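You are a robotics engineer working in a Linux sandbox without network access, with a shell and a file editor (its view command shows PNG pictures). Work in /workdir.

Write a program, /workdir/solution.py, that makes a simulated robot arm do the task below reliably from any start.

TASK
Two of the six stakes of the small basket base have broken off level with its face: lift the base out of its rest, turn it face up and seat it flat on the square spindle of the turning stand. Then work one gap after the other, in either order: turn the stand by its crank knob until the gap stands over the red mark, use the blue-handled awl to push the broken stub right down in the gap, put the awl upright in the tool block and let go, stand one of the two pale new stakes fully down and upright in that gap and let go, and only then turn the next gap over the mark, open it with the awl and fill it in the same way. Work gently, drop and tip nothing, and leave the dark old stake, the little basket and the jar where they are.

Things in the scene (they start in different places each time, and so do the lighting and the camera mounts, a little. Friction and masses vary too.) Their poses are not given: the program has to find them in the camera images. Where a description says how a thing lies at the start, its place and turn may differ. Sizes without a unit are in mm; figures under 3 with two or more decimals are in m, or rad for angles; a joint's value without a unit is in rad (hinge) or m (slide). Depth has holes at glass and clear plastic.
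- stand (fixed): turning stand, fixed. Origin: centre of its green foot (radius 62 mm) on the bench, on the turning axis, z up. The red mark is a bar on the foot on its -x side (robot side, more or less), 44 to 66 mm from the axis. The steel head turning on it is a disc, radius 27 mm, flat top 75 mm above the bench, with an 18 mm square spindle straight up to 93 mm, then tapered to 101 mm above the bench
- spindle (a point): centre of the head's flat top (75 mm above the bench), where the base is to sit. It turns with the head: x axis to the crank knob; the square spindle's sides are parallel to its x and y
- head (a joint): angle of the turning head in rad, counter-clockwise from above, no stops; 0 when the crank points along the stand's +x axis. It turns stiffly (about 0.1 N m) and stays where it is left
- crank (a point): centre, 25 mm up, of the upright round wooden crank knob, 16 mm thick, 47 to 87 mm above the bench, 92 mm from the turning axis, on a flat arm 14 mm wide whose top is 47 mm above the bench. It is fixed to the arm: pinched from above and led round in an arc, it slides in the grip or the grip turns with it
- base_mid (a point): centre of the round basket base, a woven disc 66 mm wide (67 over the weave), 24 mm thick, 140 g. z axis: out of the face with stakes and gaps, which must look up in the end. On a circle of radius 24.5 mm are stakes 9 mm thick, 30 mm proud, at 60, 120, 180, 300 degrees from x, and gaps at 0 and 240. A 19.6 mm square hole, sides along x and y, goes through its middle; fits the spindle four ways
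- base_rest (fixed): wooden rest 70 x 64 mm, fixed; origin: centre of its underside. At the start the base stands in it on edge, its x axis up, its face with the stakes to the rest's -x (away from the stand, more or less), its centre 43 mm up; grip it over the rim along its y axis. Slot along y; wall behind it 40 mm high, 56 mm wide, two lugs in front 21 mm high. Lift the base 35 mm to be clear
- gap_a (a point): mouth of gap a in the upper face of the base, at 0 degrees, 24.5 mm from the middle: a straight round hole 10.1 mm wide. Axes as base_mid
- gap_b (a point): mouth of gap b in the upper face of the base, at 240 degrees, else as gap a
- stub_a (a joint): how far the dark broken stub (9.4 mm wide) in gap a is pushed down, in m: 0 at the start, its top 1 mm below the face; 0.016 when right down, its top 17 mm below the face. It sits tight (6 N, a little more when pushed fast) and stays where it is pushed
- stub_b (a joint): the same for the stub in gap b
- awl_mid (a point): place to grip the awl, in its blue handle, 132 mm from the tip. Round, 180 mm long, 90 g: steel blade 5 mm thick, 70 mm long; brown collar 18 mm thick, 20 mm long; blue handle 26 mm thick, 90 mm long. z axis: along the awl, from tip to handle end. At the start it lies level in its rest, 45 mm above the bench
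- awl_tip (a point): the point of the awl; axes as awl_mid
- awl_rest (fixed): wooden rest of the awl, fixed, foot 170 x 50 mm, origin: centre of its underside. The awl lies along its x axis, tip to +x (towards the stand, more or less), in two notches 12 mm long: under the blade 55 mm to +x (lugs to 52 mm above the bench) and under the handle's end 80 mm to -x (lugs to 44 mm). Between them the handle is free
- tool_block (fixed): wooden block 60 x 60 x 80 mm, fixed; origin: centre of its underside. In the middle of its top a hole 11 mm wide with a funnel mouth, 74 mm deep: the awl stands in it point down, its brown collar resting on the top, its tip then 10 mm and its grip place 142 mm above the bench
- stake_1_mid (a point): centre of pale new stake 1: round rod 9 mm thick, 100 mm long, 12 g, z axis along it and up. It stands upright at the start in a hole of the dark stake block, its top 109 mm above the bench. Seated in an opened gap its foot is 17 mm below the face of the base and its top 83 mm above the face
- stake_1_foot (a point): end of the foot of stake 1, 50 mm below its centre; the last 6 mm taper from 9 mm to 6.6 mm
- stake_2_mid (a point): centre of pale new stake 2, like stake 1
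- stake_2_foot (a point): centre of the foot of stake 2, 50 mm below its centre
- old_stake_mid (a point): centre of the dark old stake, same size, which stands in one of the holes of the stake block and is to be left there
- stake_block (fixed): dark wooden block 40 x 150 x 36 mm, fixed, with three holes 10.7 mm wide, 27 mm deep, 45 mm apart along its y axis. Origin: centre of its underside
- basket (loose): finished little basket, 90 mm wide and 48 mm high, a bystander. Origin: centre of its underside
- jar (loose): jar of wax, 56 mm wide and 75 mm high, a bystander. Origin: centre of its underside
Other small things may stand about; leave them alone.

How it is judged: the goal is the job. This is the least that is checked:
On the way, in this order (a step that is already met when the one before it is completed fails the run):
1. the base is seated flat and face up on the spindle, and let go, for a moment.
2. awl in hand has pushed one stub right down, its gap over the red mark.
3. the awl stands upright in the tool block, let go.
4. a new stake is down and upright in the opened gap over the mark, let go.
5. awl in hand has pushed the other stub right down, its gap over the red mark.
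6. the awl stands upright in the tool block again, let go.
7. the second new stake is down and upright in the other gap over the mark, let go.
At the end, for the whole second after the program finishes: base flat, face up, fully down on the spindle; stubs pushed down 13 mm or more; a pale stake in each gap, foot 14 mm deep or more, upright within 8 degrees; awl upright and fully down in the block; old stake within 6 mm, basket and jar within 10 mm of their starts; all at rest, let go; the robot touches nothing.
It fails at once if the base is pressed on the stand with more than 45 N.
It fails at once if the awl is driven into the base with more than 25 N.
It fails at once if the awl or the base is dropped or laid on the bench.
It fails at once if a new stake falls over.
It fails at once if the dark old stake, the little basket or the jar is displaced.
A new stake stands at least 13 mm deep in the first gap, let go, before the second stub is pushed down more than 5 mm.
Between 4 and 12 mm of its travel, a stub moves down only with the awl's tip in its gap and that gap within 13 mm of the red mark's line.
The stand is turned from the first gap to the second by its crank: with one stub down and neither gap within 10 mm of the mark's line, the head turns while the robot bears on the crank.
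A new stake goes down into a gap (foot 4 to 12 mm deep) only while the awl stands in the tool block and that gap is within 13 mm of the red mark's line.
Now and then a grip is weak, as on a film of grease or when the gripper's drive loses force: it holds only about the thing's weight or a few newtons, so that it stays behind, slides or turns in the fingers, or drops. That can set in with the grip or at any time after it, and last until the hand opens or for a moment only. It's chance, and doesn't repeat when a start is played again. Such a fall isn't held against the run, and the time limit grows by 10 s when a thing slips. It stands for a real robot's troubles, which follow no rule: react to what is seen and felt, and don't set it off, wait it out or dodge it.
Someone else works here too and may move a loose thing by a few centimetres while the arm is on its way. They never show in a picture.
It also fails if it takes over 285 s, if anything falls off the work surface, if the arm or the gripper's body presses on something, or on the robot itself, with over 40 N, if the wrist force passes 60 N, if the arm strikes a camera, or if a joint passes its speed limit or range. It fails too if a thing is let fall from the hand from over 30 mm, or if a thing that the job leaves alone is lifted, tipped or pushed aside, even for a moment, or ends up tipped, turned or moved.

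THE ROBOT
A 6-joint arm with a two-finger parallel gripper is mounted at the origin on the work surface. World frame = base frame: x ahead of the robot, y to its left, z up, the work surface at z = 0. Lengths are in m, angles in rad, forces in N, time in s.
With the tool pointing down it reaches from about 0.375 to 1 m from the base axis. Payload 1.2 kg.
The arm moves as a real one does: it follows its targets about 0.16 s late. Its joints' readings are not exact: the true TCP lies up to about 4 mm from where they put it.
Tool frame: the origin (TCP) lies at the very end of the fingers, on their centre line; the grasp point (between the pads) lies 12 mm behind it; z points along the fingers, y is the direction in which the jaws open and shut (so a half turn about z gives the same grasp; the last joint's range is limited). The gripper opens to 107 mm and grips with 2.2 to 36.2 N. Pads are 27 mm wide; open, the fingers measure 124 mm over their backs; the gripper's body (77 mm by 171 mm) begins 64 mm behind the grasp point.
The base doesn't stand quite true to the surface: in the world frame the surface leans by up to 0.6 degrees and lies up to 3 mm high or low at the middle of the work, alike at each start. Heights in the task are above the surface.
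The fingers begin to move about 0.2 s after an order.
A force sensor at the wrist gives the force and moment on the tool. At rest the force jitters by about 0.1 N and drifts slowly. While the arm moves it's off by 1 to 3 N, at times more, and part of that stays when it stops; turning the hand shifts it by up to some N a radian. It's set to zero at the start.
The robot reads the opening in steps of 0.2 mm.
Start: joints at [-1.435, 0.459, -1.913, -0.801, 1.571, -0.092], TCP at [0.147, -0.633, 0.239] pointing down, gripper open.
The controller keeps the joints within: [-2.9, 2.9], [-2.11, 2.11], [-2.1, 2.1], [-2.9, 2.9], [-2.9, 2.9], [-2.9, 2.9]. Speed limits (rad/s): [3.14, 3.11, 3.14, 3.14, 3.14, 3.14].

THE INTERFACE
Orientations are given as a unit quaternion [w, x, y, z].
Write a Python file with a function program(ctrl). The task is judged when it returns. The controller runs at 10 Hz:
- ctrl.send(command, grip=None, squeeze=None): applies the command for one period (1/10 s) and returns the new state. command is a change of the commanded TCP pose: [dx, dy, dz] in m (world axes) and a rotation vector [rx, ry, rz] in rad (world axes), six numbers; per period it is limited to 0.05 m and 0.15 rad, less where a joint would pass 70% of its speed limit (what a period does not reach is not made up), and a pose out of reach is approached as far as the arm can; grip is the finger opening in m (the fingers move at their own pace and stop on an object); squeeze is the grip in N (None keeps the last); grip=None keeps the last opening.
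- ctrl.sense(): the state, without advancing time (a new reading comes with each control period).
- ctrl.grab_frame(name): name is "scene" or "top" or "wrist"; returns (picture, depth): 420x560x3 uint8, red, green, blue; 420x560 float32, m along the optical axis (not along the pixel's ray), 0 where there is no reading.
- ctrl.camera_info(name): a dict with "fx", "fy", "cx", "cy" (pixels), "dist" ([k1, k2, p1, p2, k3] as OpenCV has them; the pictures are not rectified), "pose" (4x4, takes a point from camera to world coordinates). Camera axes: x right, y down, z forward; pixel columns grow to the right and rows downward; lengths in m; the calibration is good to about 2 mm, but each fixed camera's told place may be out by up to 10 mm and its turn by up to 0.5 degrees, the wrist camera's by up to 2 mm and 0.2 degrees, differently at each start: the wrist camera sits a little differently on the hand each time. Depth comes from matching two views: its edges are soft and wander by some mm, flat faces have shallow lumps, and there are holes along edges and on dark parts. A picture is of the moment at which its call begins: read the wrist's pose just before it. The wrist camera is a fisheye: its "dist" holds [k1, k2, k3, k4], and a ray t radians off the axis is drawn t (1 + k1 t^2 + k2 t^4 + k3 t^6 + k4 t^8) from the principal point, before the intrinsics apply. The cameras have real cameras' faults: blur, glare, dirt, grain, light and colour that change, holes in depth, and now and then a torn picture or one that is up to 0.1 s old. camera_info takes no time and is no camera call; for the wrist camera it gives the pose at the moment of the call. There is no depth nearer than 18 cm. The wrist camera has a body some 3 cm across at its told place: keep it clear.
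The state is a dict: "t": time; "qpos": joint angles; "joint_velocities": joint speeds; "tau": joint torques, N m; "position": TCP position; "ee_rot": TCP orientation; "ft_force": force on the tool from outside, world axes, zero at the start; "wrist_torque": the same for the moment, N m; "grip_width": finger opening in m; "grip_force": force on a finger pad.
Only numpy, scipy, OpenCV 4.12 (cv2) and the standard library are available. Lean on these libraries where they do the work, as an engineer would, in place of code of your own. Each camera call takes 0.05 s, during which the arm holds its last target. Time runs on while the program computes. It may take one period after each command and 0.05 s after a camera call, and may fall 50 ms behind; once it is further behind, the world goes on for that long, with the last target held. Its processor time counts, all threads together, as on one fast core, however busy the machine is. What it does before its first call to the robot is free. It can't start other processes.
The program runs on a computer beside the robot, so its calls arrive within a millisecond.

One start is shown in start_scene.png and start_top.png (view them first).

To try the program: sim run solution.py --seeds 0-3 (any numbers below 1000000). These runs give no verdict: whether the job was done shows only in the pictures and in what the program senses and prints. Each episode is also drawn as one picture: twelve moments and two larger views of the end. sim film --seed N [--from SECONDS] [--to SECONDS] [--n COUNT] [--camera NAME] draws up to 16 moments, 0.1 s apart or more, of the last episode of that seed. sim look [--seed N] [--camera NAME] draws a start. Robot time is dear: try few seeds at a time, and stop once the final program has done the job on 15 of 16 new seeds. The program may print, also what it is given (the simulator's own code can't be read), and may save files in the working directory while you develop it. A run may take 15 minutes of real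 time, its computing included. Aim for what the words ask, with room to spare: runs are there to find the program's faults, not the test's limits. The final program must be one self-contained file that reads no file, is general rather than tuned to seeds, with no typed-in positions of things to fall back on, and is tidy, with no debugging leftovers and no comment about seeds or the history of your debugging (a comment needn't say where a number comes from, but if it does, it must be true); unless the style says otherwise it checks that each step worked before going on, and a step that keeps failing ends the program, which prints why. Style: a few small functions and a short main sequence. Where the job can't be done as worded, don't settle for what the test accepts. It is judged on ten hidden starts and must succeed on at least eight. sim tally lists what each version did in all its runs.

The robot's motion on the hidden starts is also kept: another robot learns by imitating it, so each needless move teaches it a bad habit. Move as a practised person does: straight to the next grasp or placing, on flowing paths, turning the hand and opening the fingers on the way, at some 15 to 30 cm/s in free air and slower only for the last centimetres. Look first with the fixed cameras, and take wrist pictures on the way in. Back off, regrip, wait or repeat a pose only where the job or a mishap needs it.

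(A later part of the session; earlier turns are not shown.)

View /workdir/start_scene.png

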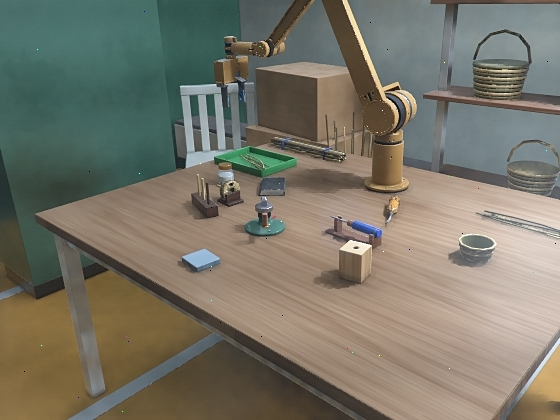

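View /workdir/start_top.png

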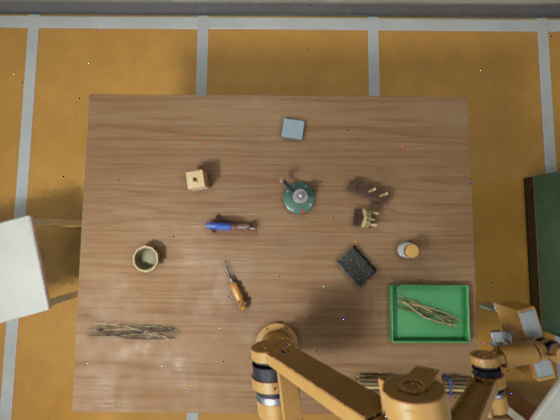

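```bash
cd /workdir && cat src/40_see.py && cat src/60_job.py
```

```bash
cd /workdir && cat src/30_vision.py && cat dev/t_held.py && cat dev/lib.py
```

```text

# ---------------------------------------------------------------- finding each thing from close by

def cloud(info, depth, step):
    """World points and their pixels (u, v), for every step-th pixel that has a depth."""
    v, u = (k * step for k in np.nonzero((depth[::step, ::step] > 0) & (depth[::step, ::step] < 0.6)))
    return apply(info["pose"], rays(info, np.c_[u, v]) * depth[v, u, None]), u, v


def bench_plane(info, depth):
    """(a, b, c) of the bench's surface z = a x + b y + c, from the wrist camera's depth."""
    points = cloud(info, depth, 8)[0] if ((depth > 0) & (depth < 0.6)).mean() > 0.01 else np.zeros((0, 3))
    points = points[abs(points[:, 2]) < 0.02]
    if len(points) < 30:
        raise Mishap("the wrist camera does not show the bench")
    terms, misfit = np.c_[points[:, :2], np.ones(len(points))], points[:, 2] - np.median(points[:, 2])
    for band in np.array([6, 3, 2, 2]) * MM:
        flat = abs(misfit) < band
        plane = np.linalg.lstsq(terms[flat], points[flat, 2], rcond=None)[0]
        misfit = points[:, 2] - terms @ plane
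    return plane


def on_bench(view, T):
    """The pose T standing on the bench as this view sees it."""
    a, b, c = view.plane
    x, y, _ = place(T)
    return shift(x, y, a * x + b * y + c) @ turn(1, -a) @ turn(0, b) @ turn(2, heading(T))


def demand(support, least, name):
    if support < least:
        raise Unseen(f"the wrist camera does not show the {name} where it should be")


def see_base_in_rest(view, bench):
    def poses(x):
        T = nudged(on_bench(view, bench.base_rest), x[:4])
        return [T] + [T @ BASE_IN_REST @ shift(0, x[4], x[5]) @ turn(2, x[6]) @ turn(1, x[7]) @ turn(0, x[8])] * 2

    x, support = fit(view, [BASE_REST, *BASE_PARTS], poses, [0.02, 0.02, 5e-4, 0.2, 1e-3, 5e-4, 0.03, 0.01, 0.01],
                     [0.026, 0.026, 0, 0.14, 0, 0, 0, 0, 0])
    demand(support[1:].mean(), 0.42, "base")
    bench.register(x[:2])
    bench.base_rest, base, _ = poses(x)
    with contextlib.suppress(Unseen):  # the crank shows better from here than from over the spindle
        see_stand(view, bench, bulk(moved(BASE, base)))
    return base


def see_awl_in_rest(view, bench):
    def poses(x):
        return [nudged(on_bench(view, bench.awl_rest), x) @ AWL_IN_REST] * 3

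    x, support = fit(view, AWL_PARTS, poses, [0.02, 0.02, 4e-4, 0.2], [0.02, 0.02, 0, 0.1])
    demand(support.mean(), 0.35, "awl")
    return poses(x)[0]


def see_awl_in_block(view, bench):
    def poses(x):
        T = nudged(on_bench(view, bench.block), x[:4])
        return [T] + [nudged(headed(T, 0) @ shift(z=0.08), [x[4], x[5], 0, 0, x[6], x[7]]) @ shift(z=-0.07)] * 3

    x, support = fit(view, [BLOCK, *AWL_PARTS], poses, [0.01, 0.01, 4e-4, 0.1, 2e-3, 2e-3, 0.01, 0.01],
                     [0.012, 0.012, 0, 0.06, 0, 0, 0, 0])
    demand(support[2:].mean(), 0.35, "awl")
    bench.block, awl = poses(x)[:2]
    return awl


def brightness(view, T):
    """Brightness of the picture along the upper part of a stake."""
    u, v = project(view.info, apply(T, np.linspace(0.04, 0.08, 9)[:, None] * UP)).round().astype(int).T
    return np.median(view.picture[v.clip(0, view.picture.shape[0] - 1), u.clip(0, view.picture.shape[1] - 1), :2])


def see_stake_in_rack(view, bench, stake):
    slots = [stake.slot, bench.old_slot] + [other.slot for other in bench.stakes_in("rack") if other is not stake]

    def poses(x):
        T = nudged(on_bench(view, bench.rack), x[:4])
        stakes = [headed(T @ shift(0, y, STAKE_FOOT), 0) for y in slots]
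        return [T, nudged(stakes[0], [0, 0, 0, 0, x[4], x[5]]), *stakes[1:]]

    x, support = fit(view, [RACK] + [RACKED] * len(slots), poses, [0.02, 0.02, 4e-4, 0.2, 0.008, 0.008],
                     [0.02, 0.02, 0, 0.09, 0, 0])
    demand(support[1], 0.3, "new stake")
    bench.rack, pose, old = poses(x)[:3]
    if support[2] > 0.3 and brightness(view, pose) < 0.6 * brightness(view, old):
        stake.slot, bench.old_slot = bench.old_slot, stake.slot
        raise Mishap("the stake in view is the dark one")
    return pose


def see_block(view, bench, hiding):
    def poses(x):
        return [nudged(on_bench(view, bench.block), x), np.eye(4)]

    x, support = fit(view, [BLOCK, hiding], poses, [0.02, 0.02, 4e-4, 0.2], [0.02, 0.02, 0, 0.12])
    demand(support[0], 0.3, "tool block")
    bench.block = poses(x)[0]


def see_stand(view, bench, hiding=NOTHING):
    """Update the poses of the head and of the base, which has a little play on the spindle."""
    base, play = NOTHING, np.eye(4)
    if bench.seated is not None:
        stakes = [bulk(moved(STAKE, turn(2, stake.gap) @ shift(GAP_RADIUS, 0, FACE - GAP_DEPTH)))
                  for stake in bench.stakes_in("stand")]
        base, play = joined(moved(BASE, SEATED), *stakes), turn(2, heading(bench.seated) - heading(bench.head))

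    def poses(x):
        T = nudged(on_bench(view, bench.head), x[:4])
        return [T, nudged(T @ play, [x[4], x[5], 0, x[6]]), np.eye(4)]

    x, support = fit(view, [STAND, base, hiding], poses, [0.01, 0.01, 4e-4, bench.head_doubt, 3e-4, 3e-4, 0.04],
                     [0.018, 0.018, 0, 2 * bench.head_doubt, 0, 0, 0])
    demand(support[0], 0.25, "stand")
    head, seated, _ = poses(x)
    bench.head, bench.seated, bench.head_doubt = head, None if base is NOTHING else seated, 0.03
    return support[1]


def in_grip(pose, x):
    """A held thing's pose, slid by x[:3] (across, along the jaws, along itself) and turned by x[3:] in the pads."""
    pivot = shift(z=-12 * MM)
    swivel = pivot @ turn(1, x[3]) @ turn(0, x[4]) @ turn(2, x[5]) @ inverse(pivot)
    return swivel @ shift(*x[0] * np.cross([0, 1, 0], pose[:3, 2]) + [0, x[1], 0]) @ pose @ shift(z=x[2])


def fit_held(view, parts, start, spread, reach):
    """Support per part and pose in the tool frame; the support levels off, so no one part outweighs the rest."""
    x, support = fit(view, parts, lambda x: [view.tool @ in_grip(start, x)] * len(parts), spread, reach)
    return np.minimum(support, 0.39 + 0.4 * support), in_grip(start, x)


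def slips(view, thing, widely):
    """(support, pose, slide tried) for the ways in which a held thing may have slipped."""
    is_base = thing.kind is BASE_KIND
    slides = [0] if thing.felt else [-0.018, 0] if thing.kind is STAKE_KIND else [-0.018, 0, 0.018]
    tips = np.arange(-4, 5) * 0.14 if widely else [-0.07, 0, 0.07] if thing.kind is AWL_KIND else [0]
    sideways = is_base or thing.home[1][2, 2] < 0.7  # it can stay behind across its axis when it is lifted
    across, along = 0.012 if is_base else 0.006 if sideways else 0.002, 5e-4 if thing.felt else 0.01
    for slide, tip in zip(*grid(slides, tips)):
        turning = 0.05 if tip != 0 or sideways or thing.felt else 0.01
        support, pose = fit_held(view, thing.kind.parts, in_grip(thing.pose, [0, 0, slide, tip, 0, 0]),
                                 [across / 2, 1.5e-3, along, turning, 0.005, 0.01],
                                 [across * is_base, 0.002, along, 2 * turning * (is_base or tip != 0), 0, 0])
        yield support.mean(), pose, slide


def see_held(view, thing):
    """Pose in the tool frame of a held thing; a slip is believed only if it explains the picture clearly better."""
    is_base = thing.kind is BASE_KIND
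    give, turning = 5e-4 if thing.felt else 2.5e-3, 0.02 if is_base or thing.felt else 0.006
    support, unmoved = fit_held(view, thing.kind.parts, thing.pose,
                                [1.5e-3 if is_base else 4e-4, 1.5e-3, give, turning, 0.005, 0.005],
                                [0, 0.003, give, 0, 0, 0])
    merit, pose = support.mean(), unmoved
    for worth, slipped, slide in slips(view, thing, widely=support.min() < 0.45):
        worth -= 0.04 if thing.loosened else 0.07
        if not is_base:  # a rod more likely slides than turns, and hardly does both so that its end stays on one pixel
            turned = np.linalg.norm(rotation_between(thing.pose, slipped))
            before, after = project(view.info, place(view.tool @ np.array([unmoved, slipped])))
            worth -= 0.5 * min(turned, 0.3) + (slide != 0 and turned > 0.04 and np.linalg.norm(after - before) < 2.5)
        if worth > merit:
            merit, pose = worth, slipped
    demand(merit, 0.25, thing.kind.name)
    return pose


# ---------------------------------------------------------------- finding a thing that has fallen

def guesses(view, bench, kind, points):
    """Poses in which a thing might make a heap of points."""
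    middle = points.mean(0)
    if kind is BASE_KIND:
        x, y, _ = np.linalg.svd((points - middle) * [1, 1, 0], full_matrices=False)[2][0]
        spot = on_bench(view, shift(*middle) @ turn(2, np.arctan2(y, x)))
        face_up, face_down = shift(z=12 * MM), shift(z=0.033) @ turn(1, 224 * DEG) @ turn(2, -30 * DEG)
        on_edge = shift(0.004, 0, 33 * MM) @ turn(1, -np.pi / 2) @ turn(2, np.arange(12) * 30 * DEG)
        return [spot @ turn(2, angle * DEG) @ T for T in (face_up, face_down) for angle in range(0, 360, 20)] + \
               [spot @ turn(2, angle * DEG) @ T for T in on_edge for angle in range(0, 360, 90)]
    axis = np.linalg.svd(points - middle, full_matrices=False)[2][0]
    middle -= 0.35 * kind.width * unit(place(view.info["pose"]) - middle)
    middle[2] = max(middle[2], place(on_bench(view, shift(*middle)))[2] + kind.width / 2)
    rods = [(middle - way * (0.135 if kind is AWL_KIND else 0.05), way) for way in (axis, -axis)]
    if kind is AWL_KIND and middle[2] > FACE + 0.03:  # left leaning in a gap
        tip = place(bench.mouth(min(GAP_ANGLES, key=lambda gap: abs(bench.off_mark(gap))))) - 0.012 * UP
        way = unit(middle - tip)
        rods += [(tip + way * out, way) for out in (-0.004, 0.004, 0.012)]
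    return [shift(*end) @ turn(2, np.arctan2(-y, -x)) @ turn(1, -np.arccos(z)) for end, (x, y, z) in rods]


def fit_loose(view, kind, T, reach):
    """(support, pose) of a thing that lies about where T has it; the fit turns it about its middle."""
    middle = shift(*apply(T, kind.body[:, :3]).mean(0))

    def poses(x):
        return [nudged(middle, x) @ inverse(middle) @ T] * len(kind.parts)

    x, support = fit(view, kind.parts, poses, [0.02, 0.02, 1e-3, 0.2, 0.04, 0.04], [reach, reach, 0, 0.2, 0, 0])
    return support.mean(), poses(x)[0]


def end_width(view, T):
    """Width of a stake at the end at T's origin, as a share of its width further in, judged by its tint."""
    side = unit(np.cross(T[:3, 2], place(view.info["pose"] - T)))
    along, across = np.meshgrid([1.5, 2, 2.5, 3, 7, 8, 9, 10], np.arange(-8, 8.1, 0.5), indexing="ij")
    at = project(view.info, place(T) + (along[..., None] * T[:3, 2] + across[..., None] * side) * MM).astype(np.float32)
    colour = cv2.remap(view.picture, at[..., 0], at[..., 1], cv2.INTER_LINEAR) + 1
    tint = colour[..., 1] / colour[..., 0]
    width = (tint - tint[:, [0, 1, -2, -1]].mean()).sum(1)
    return width[:4].sum() / width[4:].sum()


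def foot_first(view, T):
    """The pose of a lying stake, turned end for end if its taper shows at the other end."""
    return min(T, T @ shift(z=0.1) @ turn(0, np.pi), key=lambda way: end_width(view, way))


def see_loose(view, thing):
    support, pose = fit_loose(view, thing.kind, thing.pose, 0.015)
    demand(support, 0.35, thing.kind.name)
    return foot_first(view, pose) if thing.kind is STAKE_KIND else pose


def heaps(view, bench, kind):
    """Point sets of the thing's colour that stand out from the bench and belong to nothing known."""
    points, u, v = cloud(view.info, view.depth, 2)
    height = points[:, 2] - points[:, :2] @ view.plane[:2] - view.plane[2]
    red, green, blue = view.picture[v, u].T + 1
    tint = blue / np.maximum(red, green) if kind is AWL_KIND else green / red
    near = np.linalg.norm((points - place(view.info["pose"]))[:, :2], axis=1) < 0.3
    odd = near & (height > 3 * MM) & (height < 0.28) & (tint > np.median(tint) * (2.0 if kind is AWL_KIND else 1.04))
    x, y, radius, top = bench.posts().T
    known = (np.hypot(points[odd, :1] - x, points[odd, 1:2] - y) < radius) & (height[odd, None] < top + 3 * MM)
    odd[odd] = ~known.any(1) | (kind is AWL_KIND)
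    mask = np.zeros(view.depth.shape, np.uint8)
    mask[v[odd], u[odd]] = 1
    count, labels = cv2.connectedComponents(cv2.dilate(mask, np.ones((7, 7))))
    sets = [points[odd & (labels[v, u] == label)] for label in range(1, count)]
    return [found for found in sets if len(found) >= 15 and 0.035 < np.linalg.norm(np.ptp(found, axis=0)) < 0.16]


def see_fallen(view, bench, thing):
    """(where, pose) of a lost thing if this view shows it, else None."""
    kind, found = thing.kind, [(0.45, None)]
    holders = [(where, T) for where, T in filter(None, (thing.home, thing.goal))
               if np.linalg.norm(place(thing.pose - T)[:2]) < 0.025 and where != "bench"]
    found += [fit_loose(view, kind, T, 0.008) for _, T in holders]
    nearest = sorted(heaps(view, bench, kind), key=lambda heap: np.linalg.norm((heap.mean(0) - place(thing.pose))[:2]))
    for points in nearest[:2 if kind is BASE_KIND else 5]:
        for T in guesses(view, bench, kind, points):
            support, pose = fit_loose(view, kind, T, 0.016)
            body = thing.body_at(pose)
            explained = (np.linalg.norm(points[:, None] - body[:, :3], axis=-1) - body[:, 3]).min(1) < 8 * MM
            found.append((support * explained.mean() + 0.2 * (explained.mean() > 0.9), pose))
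    pose = max(found, key=lambda trial: trial[0])[1]
    if pose is not None:
        for where, T in holders:
            if np.linalg.norm(place(pose - T)) < 10 * MM and pose[:3, 2] @ T[:3, 2] > np.cos(6 * DEG):
                return where, pose
        return "bench", foot_first(view, pose) if kind is STAKE_KIND else pose
    return None

# ---------------------------------------------------------------- taking, finding again, putting in

# A place to put a thing in.  mouths(): the thing's possible poses as it enters; see(view, hiding): look at the
# place; cost(yaws, indices): per mouth; height, beside: where the look is taken, above the mouth and beside the
# stand's axis (a rod's end shows badly against the base); bottom: depth when home; force: to press with;
# play: how far off the thing may be and still find its way in.
Socket = namedtuple("Socket", "name mouths see cost height beside bottom force play")
# Where to feel for a socket, in units of its play: towards the wrist camera, which judges distance worst, and across.
SEARCH = [(0, 0), (1, 0), (-1, 0), (2, 0), (-2, 0), (0, 1), (0, -1), (3, 0), (-3, 0)]


def reachable(choice, what):
    if choice[0] >= BARRED:
        raise Failure(f"no grasp of the {what} is within reach and clear of other things")
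    return choice[1:]


def see_thing(view, bench, thing):
    if thing.where == "bench":
        return see_loose(view, thing)
    if thing.where == "rack":
        return see_stake_in_rack(view, bench, thing)
    if thing.where == "block":
        return see_awl_in_block(view, bench)
    return (see_base_in_rest if thing is bench.base else see_awl_in_rest)(view, bench)


def stand_off(tool, where):
    """The TCP pose from which a thing is looked at, and to which the hand withdraws from it."""
    return tool @ shift(z=-STAND_OFF - 0.012 * (where == "block"))


def take(arm, bench, thing, grip, flipped):
    """Go to a thing, look, and close on it with a grip given in its own frame."""
    kind, expected = thing.kind, bench.pose_of(thing)
    arm.journey(stand_off(expected @ grip, thing.where), bench.posts(), flipped, kind.opening)
    view, thing.home, thing.goal = arm.look(), (thing.where, expected), None
    try:
        pose = see_thing(view, bench, thing)
    except Unseen:
        thing.where, thing.pose, thing.missed = "lost", expected, True
        raise
    if np.linalg.norm(rotation_between(expected, pose)) > 25 * DEG and thing.where == "bench":
        thing.pose = pose
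        raise Mishap(f"the {kind.name} lies otherwise than it seemed")
    pick = pose @ grip
    sunk = place(on_bench(view, pick))[2] - finger_tips(pick, kind.opening)
    pick = shift(z=max(sunk + 4 * MM, 0)) @ pick
    arm.move(pick @ shift(z=-0.04), pick)
    if sunk > 0:  # a low thing on the bench: feel for the bench with the fingertips
        arm.press(place(pick), UP, 4 * MM, 3, 5 * MM)
        arm.step(shift(z=0.7 * MM) @ arm.pose())
    arm.way_out = [stand_off(arm.target, thing.where)]
    arm.pinch(kind.width, kind.squeeze, kind.name)
    lift = {"block": 0.1, "rest": 0.06 if thing is bench.base else 0.04}.get(thing.where, 0.055)
    arm.way_out = [shift(*(pose if pose[2, 2] > 0.7 else on_bench(view, pick))[:3, 2] * lift) @ arm.target]
    arm.held, thing.home, thing.missed = thing, (thing.where, pose), False
    thing.where, thing.pose = "hand", inverse(arm.pose()) @ pose
    thing.loosened = thing.slipped = thing.felt = False


def look_over(arm, bench, spot, height):
    """A view of a spot of the bench from high above, or None if there is no way to get one."""
    yaw, pitch, height = grid(YAWS[::2], np.array([-30, -15, 0, 15]) * DEG, [height, height + 0.07])
    hand = grasp(yaw, pitch)
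    x, y, _ = (spot - place(hand @ arm.mount @ shift(z=0.2))).T
    poses = shift(x, y, height) @ hand
    cost, q = strain(poses[:, None], arm.flipped, bench.posts(), finger_balls(0.09), bench.posts())
    cost += travel(arm.state["qpos"], q[:, 0]) + 10 * height + pitch ** 2
    if cost.min() >= BARRED:
        return None
    arm.journey(poses[cost.argmin()], bench.posts(), opening=0.09)
    return arm.look()


def find_again(arm, bench, thing):
    """Find out where a lost thing has got to: back in its holder, in its socket, or somewhere on the bench."""
    if thing.where != "lost":
        return
    found = None
    if thing.missed or np.linalg.norm(place(thing.pose - thing.home[1])[:2]) > 0.025:
        for dx, dy in ((0, 0), (0.15, 0), (0, 0.2), (-0.15, 0), (0, -0.2)):
            view = look_over(arm, bench, place(thing.pose) + [dx, dy, 0], 0.33 if thing is bench.awl else 0.17)
            found = view and see_fallen(view, bench, thing)
            if found:
                break
    thing.where, thing.pose = found or thing.home


def way_in(arm, bench, socket):
    """Which of a socket's mouths to make for with the held thing, the pose to look from, and the wrist solution."""
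    thing, mouths = arm.held, socket.mouths()
    choice, side = grid(np.arange(len(mouths)), [-1, 1] if socket.beside else [0])
    tools = mouths[choice] @ inverse(thing.pose)
    jaws = unit(tools[:, :3, 1] * [1, 1, 0])
    aside = (socket.beside * side + abs(side) * (place(bench.head - mouths[choice]) * jaws).sum(1))[:, None] * jaws
    path = np.stack([shift(*(aside * share + UP * socket.height).T) @ tools for share in (1, 0.6, 0.3, 0)]
                    + [shift(z=-socket.bottom) @ tools], 1)
    load = np.vstack([finger_balls(thing.kind.opening), thing.body_at(thing.pose)])
    start = (arm.way_out or [arm.target])[-1]
    for flipped in (arm.flipped, not arm.flipped):
        cost, q = strain(path, flipped, bench.posts(), load, bench.posts("stand", "seated", "crank", "block"))
        if cost.min() < BARRED:
            cost += socket.cost(np.arctan2(tools[:, 1, 0], tools[:, 0, 0]), choice)
            cost += travel(solve(stance_of(start, arm.flipped))[1], q[:, 0])
            cost += 8 * (np.linalg.norm(place(path[:, 0] - start), axis=1) + np.linalg.norm(aside, axis=1))
            return choice[cost.argmin()], path[cost.argmin(), 0], flipped
    raise Failure(f"the {thing.kind.name} cannot be put in the way it sits in the hand")


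def line_up(arm, bench, socket):
    """Bring the held thing near a socket and look at both; returns the TCP pose and the thing's pose at the mouth."""
    thing = arm.held
    for _ in range(4):
        choice, lookout, flipped = way_in(arm, bench, socket)
        thing.goal = socket.name, socket.mouths()[choice] @ shift(z=-socket.bottom)
        arm.journey(lookout, bench.posts(), flipped)
        view = arm.look()
        before, thing.pose = thing.pose, see_held(view, thing)
        slip = np.linalg.norm(place(thing.pose - before))
        thing.slipped, thing.loosened = thing.slipped or slip > 4 * MM, False
        socket.see(view, bulk(moved(joined(*thing.kind.parts), view.tool @ thing.pose)))
        mouth = socket.mouths()[choice]
        tool = mouth @ inverse(thing.pose)
        if np.linalg.norm(rotation_between(lookout, tool)) < 12 * DEG and (slip < 8 * MM or thing.kind is BASE_KIND):
            break
        arm.way_out = [shift(z=0.015) @ arm.target]  # it sits quite otherwise than was thought: line up anew
    return tool, mouth


def lower(arm, socket, tool, mouth):
    """Go down into a socket from the look over it; returns what was felt."""
    axis = mouth[:3, 2]
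    arm.move(*arm.way_out, *[shift(*axis * socket.height * share) @ tool for share in (1.0, 0.45)], speed=0.1)
    arm.way_out = [shift(*axis * (socket.height + 0.005)) @ tool]
    return arm.press(place(tool), axis, socket.bottom, socket.force, (20 if arm.held.kind is STAKE_KIND else 7) * MM)


def put_in(arm, bench, socket, is_in):
    """Lower the held thing into a socket; returns its pose at the mouth.

    If is_in(feel) says that it missed, look again, and then feel about for the way in.
    """
    thing = arm.held
    for offsets in (SEARCH[:1], SEARCH):
        tool, mouth = line_up(arm, bench, socket)
        ahead = unit(tool[:3, 0] * [1, 1, 0]) * socket.play
        for towards, across in offsets:
            feel = lower(arm, socket, shift(*towards * ahead + across * np.cross(UP, ahead)) @ tool, mouth)
            if is_in(feel):
                return mouth
        if thing.kind is not BASE_KIND and feel.depth < 0.025 and feel.touch is not None:
            thing.pose, thing.felt = thing.pose @ shift(z=feel.depth), True  # the rim shows how far it sticks out
    raise Failure(f"the {thing.kind.name} does not go in")


def release(arm, where):
    thing = arm.held
    arm.let_go(thing.kind.opening)
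    thing.where, arm.way_out = where, [stand_off(arm.target, where)]


def take_rod(arm, bench, things, gap):
    """Take the awl, or the handiest of some stakes, with a grip that suits a gap."""
    option = either_wrist(arm.flipped, lambda wrist: rod_option(bench, things, gap, wrist, arm.state["qpos"]))
    flipped, (thing, grip) = reachable(option, things[0].kind.name)
    take(arm, bench, thing, grip, flipped)


def spindle_socket(bench):
    return Socket("stand", mouths=lambda: bench.head @ turn(2, np.arange(4) * np.pi / 2) @ SEATED @ shift(z=0.026),
                  see=lambda view, hiding: see_stand(view, bench, hiding),
                  cost=lambda _, way: 20.0 * (way != bench.way),
                  height=0.02, beside=0, bottom=0.026, force=10, play=3.5 * MM)


def block_socket(bench):
    return Socket("block", mouths=lambda: headed(bench.block, 0) @ shift(z=0.08) @ turn(2, YAWS),
                  see=lambda view, hiding: see_block(view, bench, hiding), cost=lambda *_: 0.0,
                  height=0.025, beside=0, bottom=0.07, force=5, play=7 * MM)


def gap_socket(bench, gap, name, force):
    def see(view, hiding):
        demand(see_stand(view, bench, hiding), 0.42, "seated base")
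        if abs(bench.off_mark(gap)) > 20 * DEG:
            raise Failure("the gap does not stand over the red mark")

    return Socket(name, mouths=lambda: bench.mouth(gap) @ turn(2, YAWS), see=see,
                  cost=lambda yaws, _: hidden_cost(bench, gap, yaws),
                  height=0.04, beside=0.054, bottom=GAP_DEPTH, force=force, play=2.2 * MM)


# ---------------------------------------------------------------- the steps of the job

def seat_base(arm, bench):
    """Seat the base on the spindle."""
    if not arm.held:
        find_again(arm, bench, bench.base)
        if bench.base.where == "stand":
            bench.seated = headed(bench.head, heading(bench.base.pose))
            return
        flipped, grip, bench.way, bench.order = plan_base(bench, arm.target, arm.flipped)
        take(arm, bench, bench.base, grip, flipped)
    mouth = put_in(arm, bench, spindle_socket(bench), lambda feel: feel.stop > 0.02)
    bench.seated = headed(bench.head, heading(mouth))
    release(arm, "stand")


def lead_knob(arm, bench, arc):
    """Follow an arc, yielding to the knob's pull in or out; returns whether the knob stayed between the pads."""
    zero, give = np.median(arm.forces, 0), 0.0
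    for T in arc:
        outward = unit(place(T - bench.head) * [1, 1, 0])
        give = np.clip(give + 0.06 * MM * (arm.state["ft_force"] - zero) @ outward, -6 * MM, 6 * MM)
        arm.step(shift(*give * outward) @ T)
        if arm.state["grip_width"] < 0.011:
            return False
    return True


def turn_to_mark(arm, bench, gap):
    """Lead the crank round until a gap stands over the red mark."""
    if abs(bench.off_mark(gap)) < 5 * DEG:
        return
    option = either_wrist(arm.flipped, lambda wrist: crank_option(bench, gap, wrist, arm.state["qpos"]))
    flipped, (sweep, *hand) = reachable(option, "crank")
    arm.journey(shift(z=OVER_KNOB) @ crank_arc(bench.head, sweep, *hand, 0.0), bench.posts(), flipped, KNOB_OPENING)
    see_stand(arm.look(), bench)
    sweep += wrap(bench.off_mark(gap) - sweep)
    shares = smoothed(np.array([0, abs(sweep) * CRANK_RADIUS / 0.11 + 1e-6]), np.array([[0.0], [1.0]]))[:, 0]
    arc = crank_arc(bench.head, sweep, *hand, np.r_[0, shares, 1])
    arm.move(shift(z=0.03) @ arc[0], arc[0])
    arm.way_out = [shift(z=OVER_KNOB) @ arm.target]
    arm.pinch(0.016, 7, "crank knob")
    held = lead_knob(arm, bench, arc[1:])
    x, y, _ = place(arm.pose() @ shift(z=-0.012) - bench.head)
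    arm.fingers(KNOB_OPENING)
    arm.way_out = [shift(z=OVER_KNOB) @ arm.target]
    if not held:  # the knob was left about a pad's width behind the hand
        bench.turn_head(np.arctan2(y, x) - heading(bench.head) - 0.25 * np.sign(sweep), doubt=0.12)
        raise Mishap("the crank knob slipped out of the fingers")
    bench.turn_head(sweep)


def push_stub(arm, bench, gap):
    """Push with the awl, unless it has slipped; returns whether the stub was felt to reach the bottom."""
    socket = gap_socket(bench, gap, "bench", force=12)
    tool, mouth = line_up(arm, bench, socket)
    if bench.awl.slipped or arm.state["grip_force"] < 0.3 * AWL_KIND.squeeze:
        return False
    feel = lower(arm, socket, tool, mouth)
    return feel.firm and (abs(feel.depth - GAP_DEPTH) < 2.5 * MM or feel.depth - feel.touch > GAP_DEPTH - 2.5 * MM)


def open_gap(arm, bench, gap):
    """Push the stub right down with the awl, and stand the awl in the tool block."""
    if not arm.held:
        find_again(arm, bench, bench.awl)
        if gap in bench.opened and bench.awl.where == "block":
            return
        take_rod(arm, bench, [bench.awl], gap)
    if gap not in bench.opened and push_stub(arm, bench, gap):
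        bench.opened.append(gap)
    put_in(arm, bench, block_socket(bench), lambda feel: feel.stop > 0.045)
    release(arm, "block")
    if gap not in bench.opened:
        raise Mishap("the awl slipped in the fingers, or missed, and the stub is not down")


def fill_gap(arm, bench, gap):
    """Stand a new stake in the opened gap."""
    if not arm.held:
        for stake in bench.stakes:
            find_again(arm, bench, stake)
            if stake.where == "stand" and stake.gap == gap:
                return
        take_rod(arm, bench, bench.stakes_in("bench") or bench.stakes_in("rack"), gap)
    stake = arm.held
    stake.gap = gap

    def is_in(feel):
        as_expected = feel.firm and feel.touch > 10 * MM and not stake.slipped
        return as_expected or arm.caught(bench.seated[:3, 2], (bench.seated @ turn(2, gap))[:3, 0])

    put_in(arm, bench, gap_socket(bench, gap, "stand", force=4), is_in)
    release(arm, "stand")


def attempt(step, *arguments):
    """Do a step, and take it up again after a mishap."""
    for _ in range(5):
        try:
            return step(*arguments)
        except Mishap as mishap:
            reason = mishap
            print(f"{step.__name__}: {reason}")
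    raise Failure(f"{step.__name__} keeps failing: {reason}")


def program(ctrl):
    try:
        arm, bench = Arm(ctrl), Bench(*survey(ctrl))
        attempt(seat_base, arm, bench)
        for gap in bench.order:
            attempt(turn_to_mark, arm, bench, gap)
            attempt(open_gap, arm, bench, gap)
            attempt(fill_gap, arm, bench, gap)
        arm.move(*arm.way_out or [arm.target])
        print("Both gaps are filled.")
    except Failure as failure:
        print("Stopped:", failure)
```

```text

# ---------------------------------------------------------------- shapes for the wrist camera

# planes: one array of bounding planes per convex solid; edges: rows of point, tangent,
# the two faces' normals, and whether the edge shows only as an outline.
Shape = namedtuple("Shape", "planes edges")
View = namedtuple("View", "picture depth info tool opening plane edginess")


def solid(outline, z0, z1, taper=1.0, at=np.eye(4), use="bts", smooth=False, pitch=3.0):
    """Prism over a counter-clockwise outline (mm); `use` picks its bottom, top and side edges."""
    low = np.c_[outline, np.full(len(outline), z0)]
    high = np.c_[outline * taper, np.full(len(outline), z1)]
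    sides = unit(np.cross(np.roll(low, -1, 0) - low, high - low))
    rows = []
    for i, side in enumerate(sides):
        j = (i + 1) % len(sides)
        lines = ("b", low[i], low[j], -UP), ("t", high[i], high[j], UP), ("s", low[i], high[i], sides[i - 1])
        for kind, a, b, other in lines:
            count = max(round(np.linalg.norm(b - a) / pitch), 1) * (kind in use)
            for share in (np.arange(count) + 0.5) / max(count, 1):
                spot = a + share * (b - a)
                if smooth and kind != "s":
                    spot[:2] *= np.hypot(*a[:2]) / np.hypot(*spot[:2])
                rows.append([*spot * MM, *unit(b - a), *side, *other, smooth and kind == "s"])
    edges = np.array(rows).reshape(-1, 13)
    planes = np.r_[np.c_[sides, -(sides * low).sum(1) * MM], [[0, 0, -1, z0 * MM], [0, 0, 1, -z1 * MM]]]
    return moved(Shape([planes], edges), at)


def moved(shape, T):
    edges = shape.edges.copy()
    edges[:, :12] = (edges[:, :12].reshape(-1, 4, 3) @ T[:3, :3].T).reshape(-1, 12)
    edges[:, :3] += place(T)
    return Shape([planes @ inverse(T) for planes in shape.planes], edges)


def polygon(radius, corners):
    angles = (np.arange(corners) + 0.5) * 2 * np.pi / corners
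    return radius * np.c_[np.cos(angles), np.sin(angles)]


def rod(radius, z0, z1, x=0.0, y=0.0, **options):
    corners = 16 if radius < 10 else 32
    return solid(polygon(radius, corners), z0, z1, at=shift(x * MM, y * MM), smooth=True, **options)


def box(x0, x1, y0, y1, z0, z1, **options):
    return solid(np.array([[x0, y0], [x1, y0], [x1, y1], [x0, y1]], float), z0, z1, **options)


def marking(shape):
    """The edges of a shape without its bulk: a hole's mouth, or paint."""
    edges = shape.edges.copy()
    edges[:, 6:9] = edges[:, 9:12]
    return Shape([], edges)


def joined(*shapes):
    return Shape([planes for shape in shapes for planes in shape.planes], np.vstack([shape.edges for shape in shapes]))


def on_circle(degrees):
    return 24.5 * np.cos(degrees * DEG), 24.5 * np.sin(degrees * DEG)


def bulk(shape):
    """A shape that only hides things."""
    return Shape(shape.planes, shape.edges[:0])


def point(radius, length, taper, **options):
    """The tapered lower end of a rod."""
    return moved(rod(radius, -length, 0, taper=taper, **options), turn(0, np.pi))


def dark_patch():
    """The slanting sides of the dark patch round the gap at 0 degrees."""
    corners = np.array([[17.5, -5.6], [26.5, -10.6], [26.5, 10.6], [17.5, 5.6]])
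    edges = marking(solid(corners, 0, 12, use="t", pitch=1.5)).edges
    return Shape([], edges[abs(edges[:, 3]) > 0.5])


def band(radius, z0, z1):
    """The edges of a band round a rod, on the side that faces the camera."""
    shape = rod(radius, z0, z1, use="bt")
    shape.edges[:, 9:12] = shape.edges[:, 6:9]
    return shape


NOTHING = Shape([], np.zeros((0, 13)))
STAND = joined(rod(60.9, 3, 9, use="bt"), rod(15, 9, 44, use=""), rod(19.7, 44, 62, use="s"), rod(27, 62, 75),
               box(-9, 9, -9, 9, 75, 93, use="s", pitch=2), box(-9, 9, -9, 9, 93, 101, taper=0.55, use="ts", pitch=2),
               box(20, 92, -7, 7, 42, 47, use="bt"), rod(7.9, 47, 87, 92, use="ts"))
BASE_REST = joined(box(-35, 35, -32, 32, 0, 10), box(13, 23, -28, 28, 10, 40))
BLOCK = joined(box(-30, 30, -30, 30, 0, 80, use="ts"), marking(rod(7, 0, 80, use="t")))
RACK = box(-20, 20, -75, 75, 0, 36, pitch=5)
RACKED = joined(rod(4.5, 27, 100, use="s", pitch=3), rod(4.5, 27, 100, use="t", pitch=0.45))  # its top shows best

# The things that are handled come in parts, and the picture has to bear out each of them.
BASE_PARTS = [joined(rod(33.2, -11.7, 12, use="bt"), marking(box(-9.8, 9.8, -9.8, 9.8, 0, 12, use="t", pitch=2)),
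                     dark_patch(), moved(dark_patch(), turn(2, 240 * DEG))),
              joined(*[rod(4.5, 12, 42, *on_circle(a), use="ts", pitch=2) for a in (60, 120, 180, 300)])]
AWL_PARTS = [point(2.4, 7.5, 0.45, use="ts", pitch=0.8),
             joined(rod(2.4, 7.5, 70, use="s", pitch=2), rod(12.6, 90.5, 178, use="s")),
             joined(rod(8.6, 69.5, 90.5, use="bs"), rod(12.6, 90.5, 178.2, use="bt"), band(13.3, 167, 171.3))]
STAKE_PARTS = [rod(4.5, 12, 100, use="ts", pitch=2),
               joined(rod(4.5, 6, 12, use="s", pitch=1.5), point(4.5, 6, 0.73, use="s", pitch=1.5)),
               point(4.5, 6, 0.73, use="t", pitch=0.65)]
BASE, STAKE = joined(*BASE_PARTS), joined(*STAKE_PARTS)


@functools.cache
def hand_shape(opening):
    """The gripper's body and fingers, as far as they hide things."""
    half = opening / MM / 2
    finger = joined(box(-15, 15, half + 0.3, half + 12, -76, 1, use=""),
                    box(-20, 20, half - 1, half + 45, -97, -70, use=""))
    return joined(box(-24, 24, -90, 90, -180, -96, use=""), finger, moved(finger, turn(2, np.pi)))


# ---------------------------------------------------------------- fitting shapes to a wrist picture

def project(info, points):
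    """Pixels of world points in the fisheye picture."""
    p = apply(inverse(info["pose"]), points)
    radius = np.maximum(np.hypot(p[..., 0], p[..., 1]), 1e-9)
    angle = np.arctan2(radius, p[..., 2])
    drawn = angle * np.polyval([*info["dist"][::-1], 1], angle ** 2)
    return p[..., :2] * (drawn / radius)[..., None] * [info["fx"], info["fy"]] + [info["cx"], info["cy"]]


def visible_edges(view, shapes, poses):
    """For each posed shape, its edge rows that the camera can see."""
    eye = place(view.info["pose"])
    hand = hand_shape(round(view.opening, 3))
    solids = [planes @ inverse(T) for shape, T in zip(shapes + [hand], poses + [view.tool]) for planes in shape.planes]
    result = []
    for shape, T in zip(shapes, poses):
        sight = place(inverse(T) @ view.info["pose"]) - shape.edges[:, :3]
        first, second = ((shape.edges[:, k:k + 3] * sight).sum(1) > 0 for k in (6, 9))
        edges = shape.edges[np.where(shape.edges[:, 12] > 0, first ^ second, first | second)]
        points = apply(T, edges[:, :3])
        pixels = project(view.info, points)
        seen = ((pixels > 12) & (pixels < np.array(view.picture.shape[1::-1]) - 12)).all(1)
        sight = unit(eye - points)
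        for planes in solids:
            inside, slope = points @ planes[:, :3].T + planes[:, 3] + 0.3 * MM, sight @ planes[:, :3].T
            crossing = -inside / np.where(slope == 0, 1e-12, slope)
            enter = np.where(slope < 0, crossing, 0).max(1).clip(0)
            seen &= enter > np.where(slope >= 0, crossing, 1).min(1)
        result.append(edges[seen])
    return result


def edge_geometry(view, edges, poses_of, x):
    """Pixels of the edge points, their normals in the picture, and how they move with x."""
    def pixels(x, along=0.0):
        points = [apply(T, rows[:, :3] + along * rows[:, 3:6]) for rows, T in zip(edges, poses_of(x))]
        return project(view.info, np.vstack(points))

    at = pixels(x)
    normals = unit(pixels(x, 1e-4) - at)[:, ::-1] * [1, -1]
    return at, normals, np.stack([(pixels(x + step) - at) / 1e-4 for step in np.eye(len(x)) * 1e-4], -1)


def edginess(picture):
    """Strength of the picture's edges, levelling off at 1, times the cosine and sine of twice their direction."""
    image = cv2.GaussianBlur(picture, (0, 0), 1.0)
    gx, gy = (cv2.Sobel(image, -1, *order, scale=1 / 8) for order in ((1, 0), (0, 1)))
    xx, xy, yy = (cv2.transform(a * b, np.ones((1, 3))) for a, b in ((gx, gx), (gx, gy), (gy, gy)))
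    size = np.sqrt(xx + yy) + 1e-3
    return [cv2.GaussianBlur(m / (size * (size + 10)), (0, 0), 0.8) for m in (xx - yy, 2 * xy)]


def rough_offset(view, at, normals, motion, reach):
    """The change of the parameters, within reach, that lays the edge points on the most edges."""
    every = max(len(at) // 160, 1)
    at, normals, motion = at[::every], normals[::every], motion[::every]
    counts = np.ceil(reach * np.linalg.norm(motion, axis=1).mean(0) / 1.7).astype(int)
    offsets = np.c_[tuple(grid(*[np.linspace(-r, r, 2 * n + 1) for r, n in zip(reach, counts)]))].astype(np.float32)
    u, v = (offsets @ motion[:, k].T.astype(np.float32) + at[:, k].astype(np.float32) for k in (0, 1))
    weights = (normals[:, 0] ** 2 - normals[:, 1] ** 2, 2 * normals[:, 0] * normals[:, 1])
    score = np.concatenate([sum(cv2.remap(m, u[k:k + 30000], v[k:k + 30000], cv2.INTER_NEAREST) @ w.astype(np.float32)
                                for m, w in zip(view.edginess, weights)) for k in range(0, len(u), 30000)])
    return offsets[score.argmax()]


def nearest_edges(view, at, normals, window):
    """Distance along each normal to the likeliest edge in the picture, and a weight from 0 to 1."""
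    steps = np.arange(-np.ceil(2 * window) - 1, np.ceil(2 * window) + 1.1, 0.5)
    profile = 0
    for along in (-1, 0, 1):
        p = ((at + along * normals[:, ::-1] * [1, -1])[:, None] + steps[:, None] * normals[:, None]).astype(np.float32)
        profile = profile + cv2.remap(view.picture, p[..., 0], p[..., 1], cv2.INTER_LINEAR) / 3
    slope, steps = np.linalg.norm(profile[:, 2:] - profile[:, :-2], axis=-1), steps[1:-1]
    left, mid, right = slope[:, :-2], slope[:, 1:-1], slope[:, 2:]
    merit = (mid >= left) * (mid > right) * mid * np.exp(-0.5 * (steps[1:-1] / window) ** 2)
    best = np.arange(len(at)), merit.argmax(1)
    left, mid, right = left[best], mid[best], right[best]
    offset = steps[1:-1][best[1]] + 0.25 * np.clip((right - left) / np.maximum(2 * mid - left - right, 1e-6), -1, 1)
    return offset, (merit[best] > 0) * mid ** 2 / (mid ** 2 + 20 ** 2)


def fit(view, shapes, poses_of, spread, reach):
    """Parameters x that lay the shapes, posed by poses_of(x), on the picture's edges.

    spread: how far from zero each parameter is expected; reach: how far to search for a start.
    Also returns, per shape, the share of its visible outline that the picture bears out.
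    """
    x = np.zeros(len(spread))
    for stage, window in enumerate((None, 2.0, 1.5, 1.0, 1.0, 0.8, 0.8)):
        if stage in (0, 1, 3):
            edges = visible_edges(view, shapes, poses_of(x))
        if sum(map(len, edges)) < 12:
            return x, np.zeros(len(shapes))
        at, normals, motion = edge_geometry(view, edges, poses_of, x)
        if window is None:
            x += rough_offset(view, at, normals, motion, np.array(reach))
            continue
        offset, weight = nearest_edges(view, at, normals, window)
        J, step = np.einsum("ni,nij->nj", normals, motion), np.zeros(len(x))
        for _ in range(3):
            w = weight / (1 + ((offset - J @ step) / (0.6 * window)) ** 2) ** 2
            prior = 1 / np.square(spread)
            step = np.linalg.solve(J.T * w @ J + np.diag(prior), J.T @ (w * offset) - prior * x)
        x += step
    borne_out = np.split(weight * (abs(offset - J @ step) < 0.8), np.cumsum([len(e) for e in edges])[:-1])
    return x, np.array([part.sum() / max(len(part), 10) for part in borne_out])


def nudged(T, x):
    """A pose moved by x[:3] in the world, turned by x[3] about its z axis, and tipped by x[4:6]."""
    T = shift(*x[:3]) @ T @ turn(2, x[3])
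    return T @ turn(0, x[4]) @ turn(1, x[5]) if len(x) > 4 else T

# replay see_held with synthetic prior errors: does it find its way back, and does it stay put when nothing slipped?
from lib import *
rng=np.random.default_rng(0); R={}
for f in sorted(glob.glob('data/L*.pkl')):
    d=load(f[6:12]); seen=set()
    for name,t,a,v in d['calls']:
        if name!='see_held': continue
        th=rekind(a)[0]; key=(th.kind.name,round(th.home[1][0,3],3),th.home[0])
        if key in seen: continue
        seen.add(key); v=live(v); p0=th.pose; t0=time.process_time(); n=[0]; ref=see_held(v,th); dt=time.process_time()-t0
        line='%s %.0f %-5s lean %2.0f  %s rot %4.1f %.2fs |'%(f[6:12],t,th.kind.name[-5:],np.degrees(np.arccos(-p0[2,2])),(inverse(p0)@ref)[:3,3].round(4)*1e3,np.degrees(np.linalg.norm(rotation_between(p0,ref))),dt)
        for sl,ro in ((.003,0),(.006,0),(.012,0),(.02,0),(-.01,0),(0,.06),(.005,-.12),(.008,.3)):
            th.pose=shift(z=-.012)@turn(1,ro)@shift(z=.012)@p0@shift(z=sl)
            try: e=(inverse(ref)@see_held(v,th))[:3,3]*1e3; line+=' %4.1f/%5.1f'%(np.hypot(*e[:2]),e[2])
            except Unseen: line+=' unseen'
        print(line)
import pickle,time,glob,sys
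exec(''.join(open(f).read() for f in sorted(glob.glob('/workdir/src/*.py'))))
np.set_printoptions(precision=2,suppress=True,linewidth=200)
def overlay(view,shapes,poses,size=480,pad=10,plain=False):
    ed=visible_edges(view,shapes,poses); pts=[project(view.info,apply(T,e[:,:3])) for e,T in zip(ed,poses)]
    a=np.vstack(pts+[project(view.info,place(poses[0])[None])]) if sum(map(len,pts))<5 else np.vstack(pts); c=(a.min(0)+a.max(0))/2; r=max((a.max(0)-a.min(0)).max()/2+pad,20); s=size/2/r
    M=np.array([[s,0,size/2-s*c[0]],[0,s,size/2-s*c[1]]]); im=cv2.warpAffine(view.picture.clip(0,255).astype(np.uint8),M,(size,size),flags=cv2.INTER_CUBIC)[...,::-1].copy()
    if not plain:
      for k,p in enumerate(pts):
        for q in p@M[:,:2].T+M[:,2]: cv2.circle(im,tuple((q*16).astype(int)),20,[(0,0,255),(255,0,255),(255,255,0),(0,255,0)][k%4],-1,cv2.LINE_AA,4)
    return im
def sheet(ims,n,path='/workdir/pics/a.png'):
    ims=list(ims)+[np.zeros_like(ims[0])]*(-len(ims)%n)
    cv2.imwrite(path,np.vstack([np.hstack(ims[i:i+n]) for i in range(0,len(ims),n)]))
class _U(pickle.Unpickler):
    def persistent_load(s,p): return globals()[p[1]]
def load(tag): return _U(open('/workdir/data/L%s.pkl'%tag,'rb')).load()
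def live(v):
    p=v.picture.astype(np.float32); return v._replace(picture=p,depth=v.depth.astype(np.float32),edginess=edginess(p))
def rekind(a):
    Thing.loosened=False
    for o in a:
        for t in ([o] if isinstance(o,Thing) else [o.base,o.awl,*o.stakes] if isinstance(o,Bench) else []):
            t.kind={k.name:k for k in (BASE_KIND,AWL_KIND,STAKE_KIND)}[t.kind.name]
    return a
```

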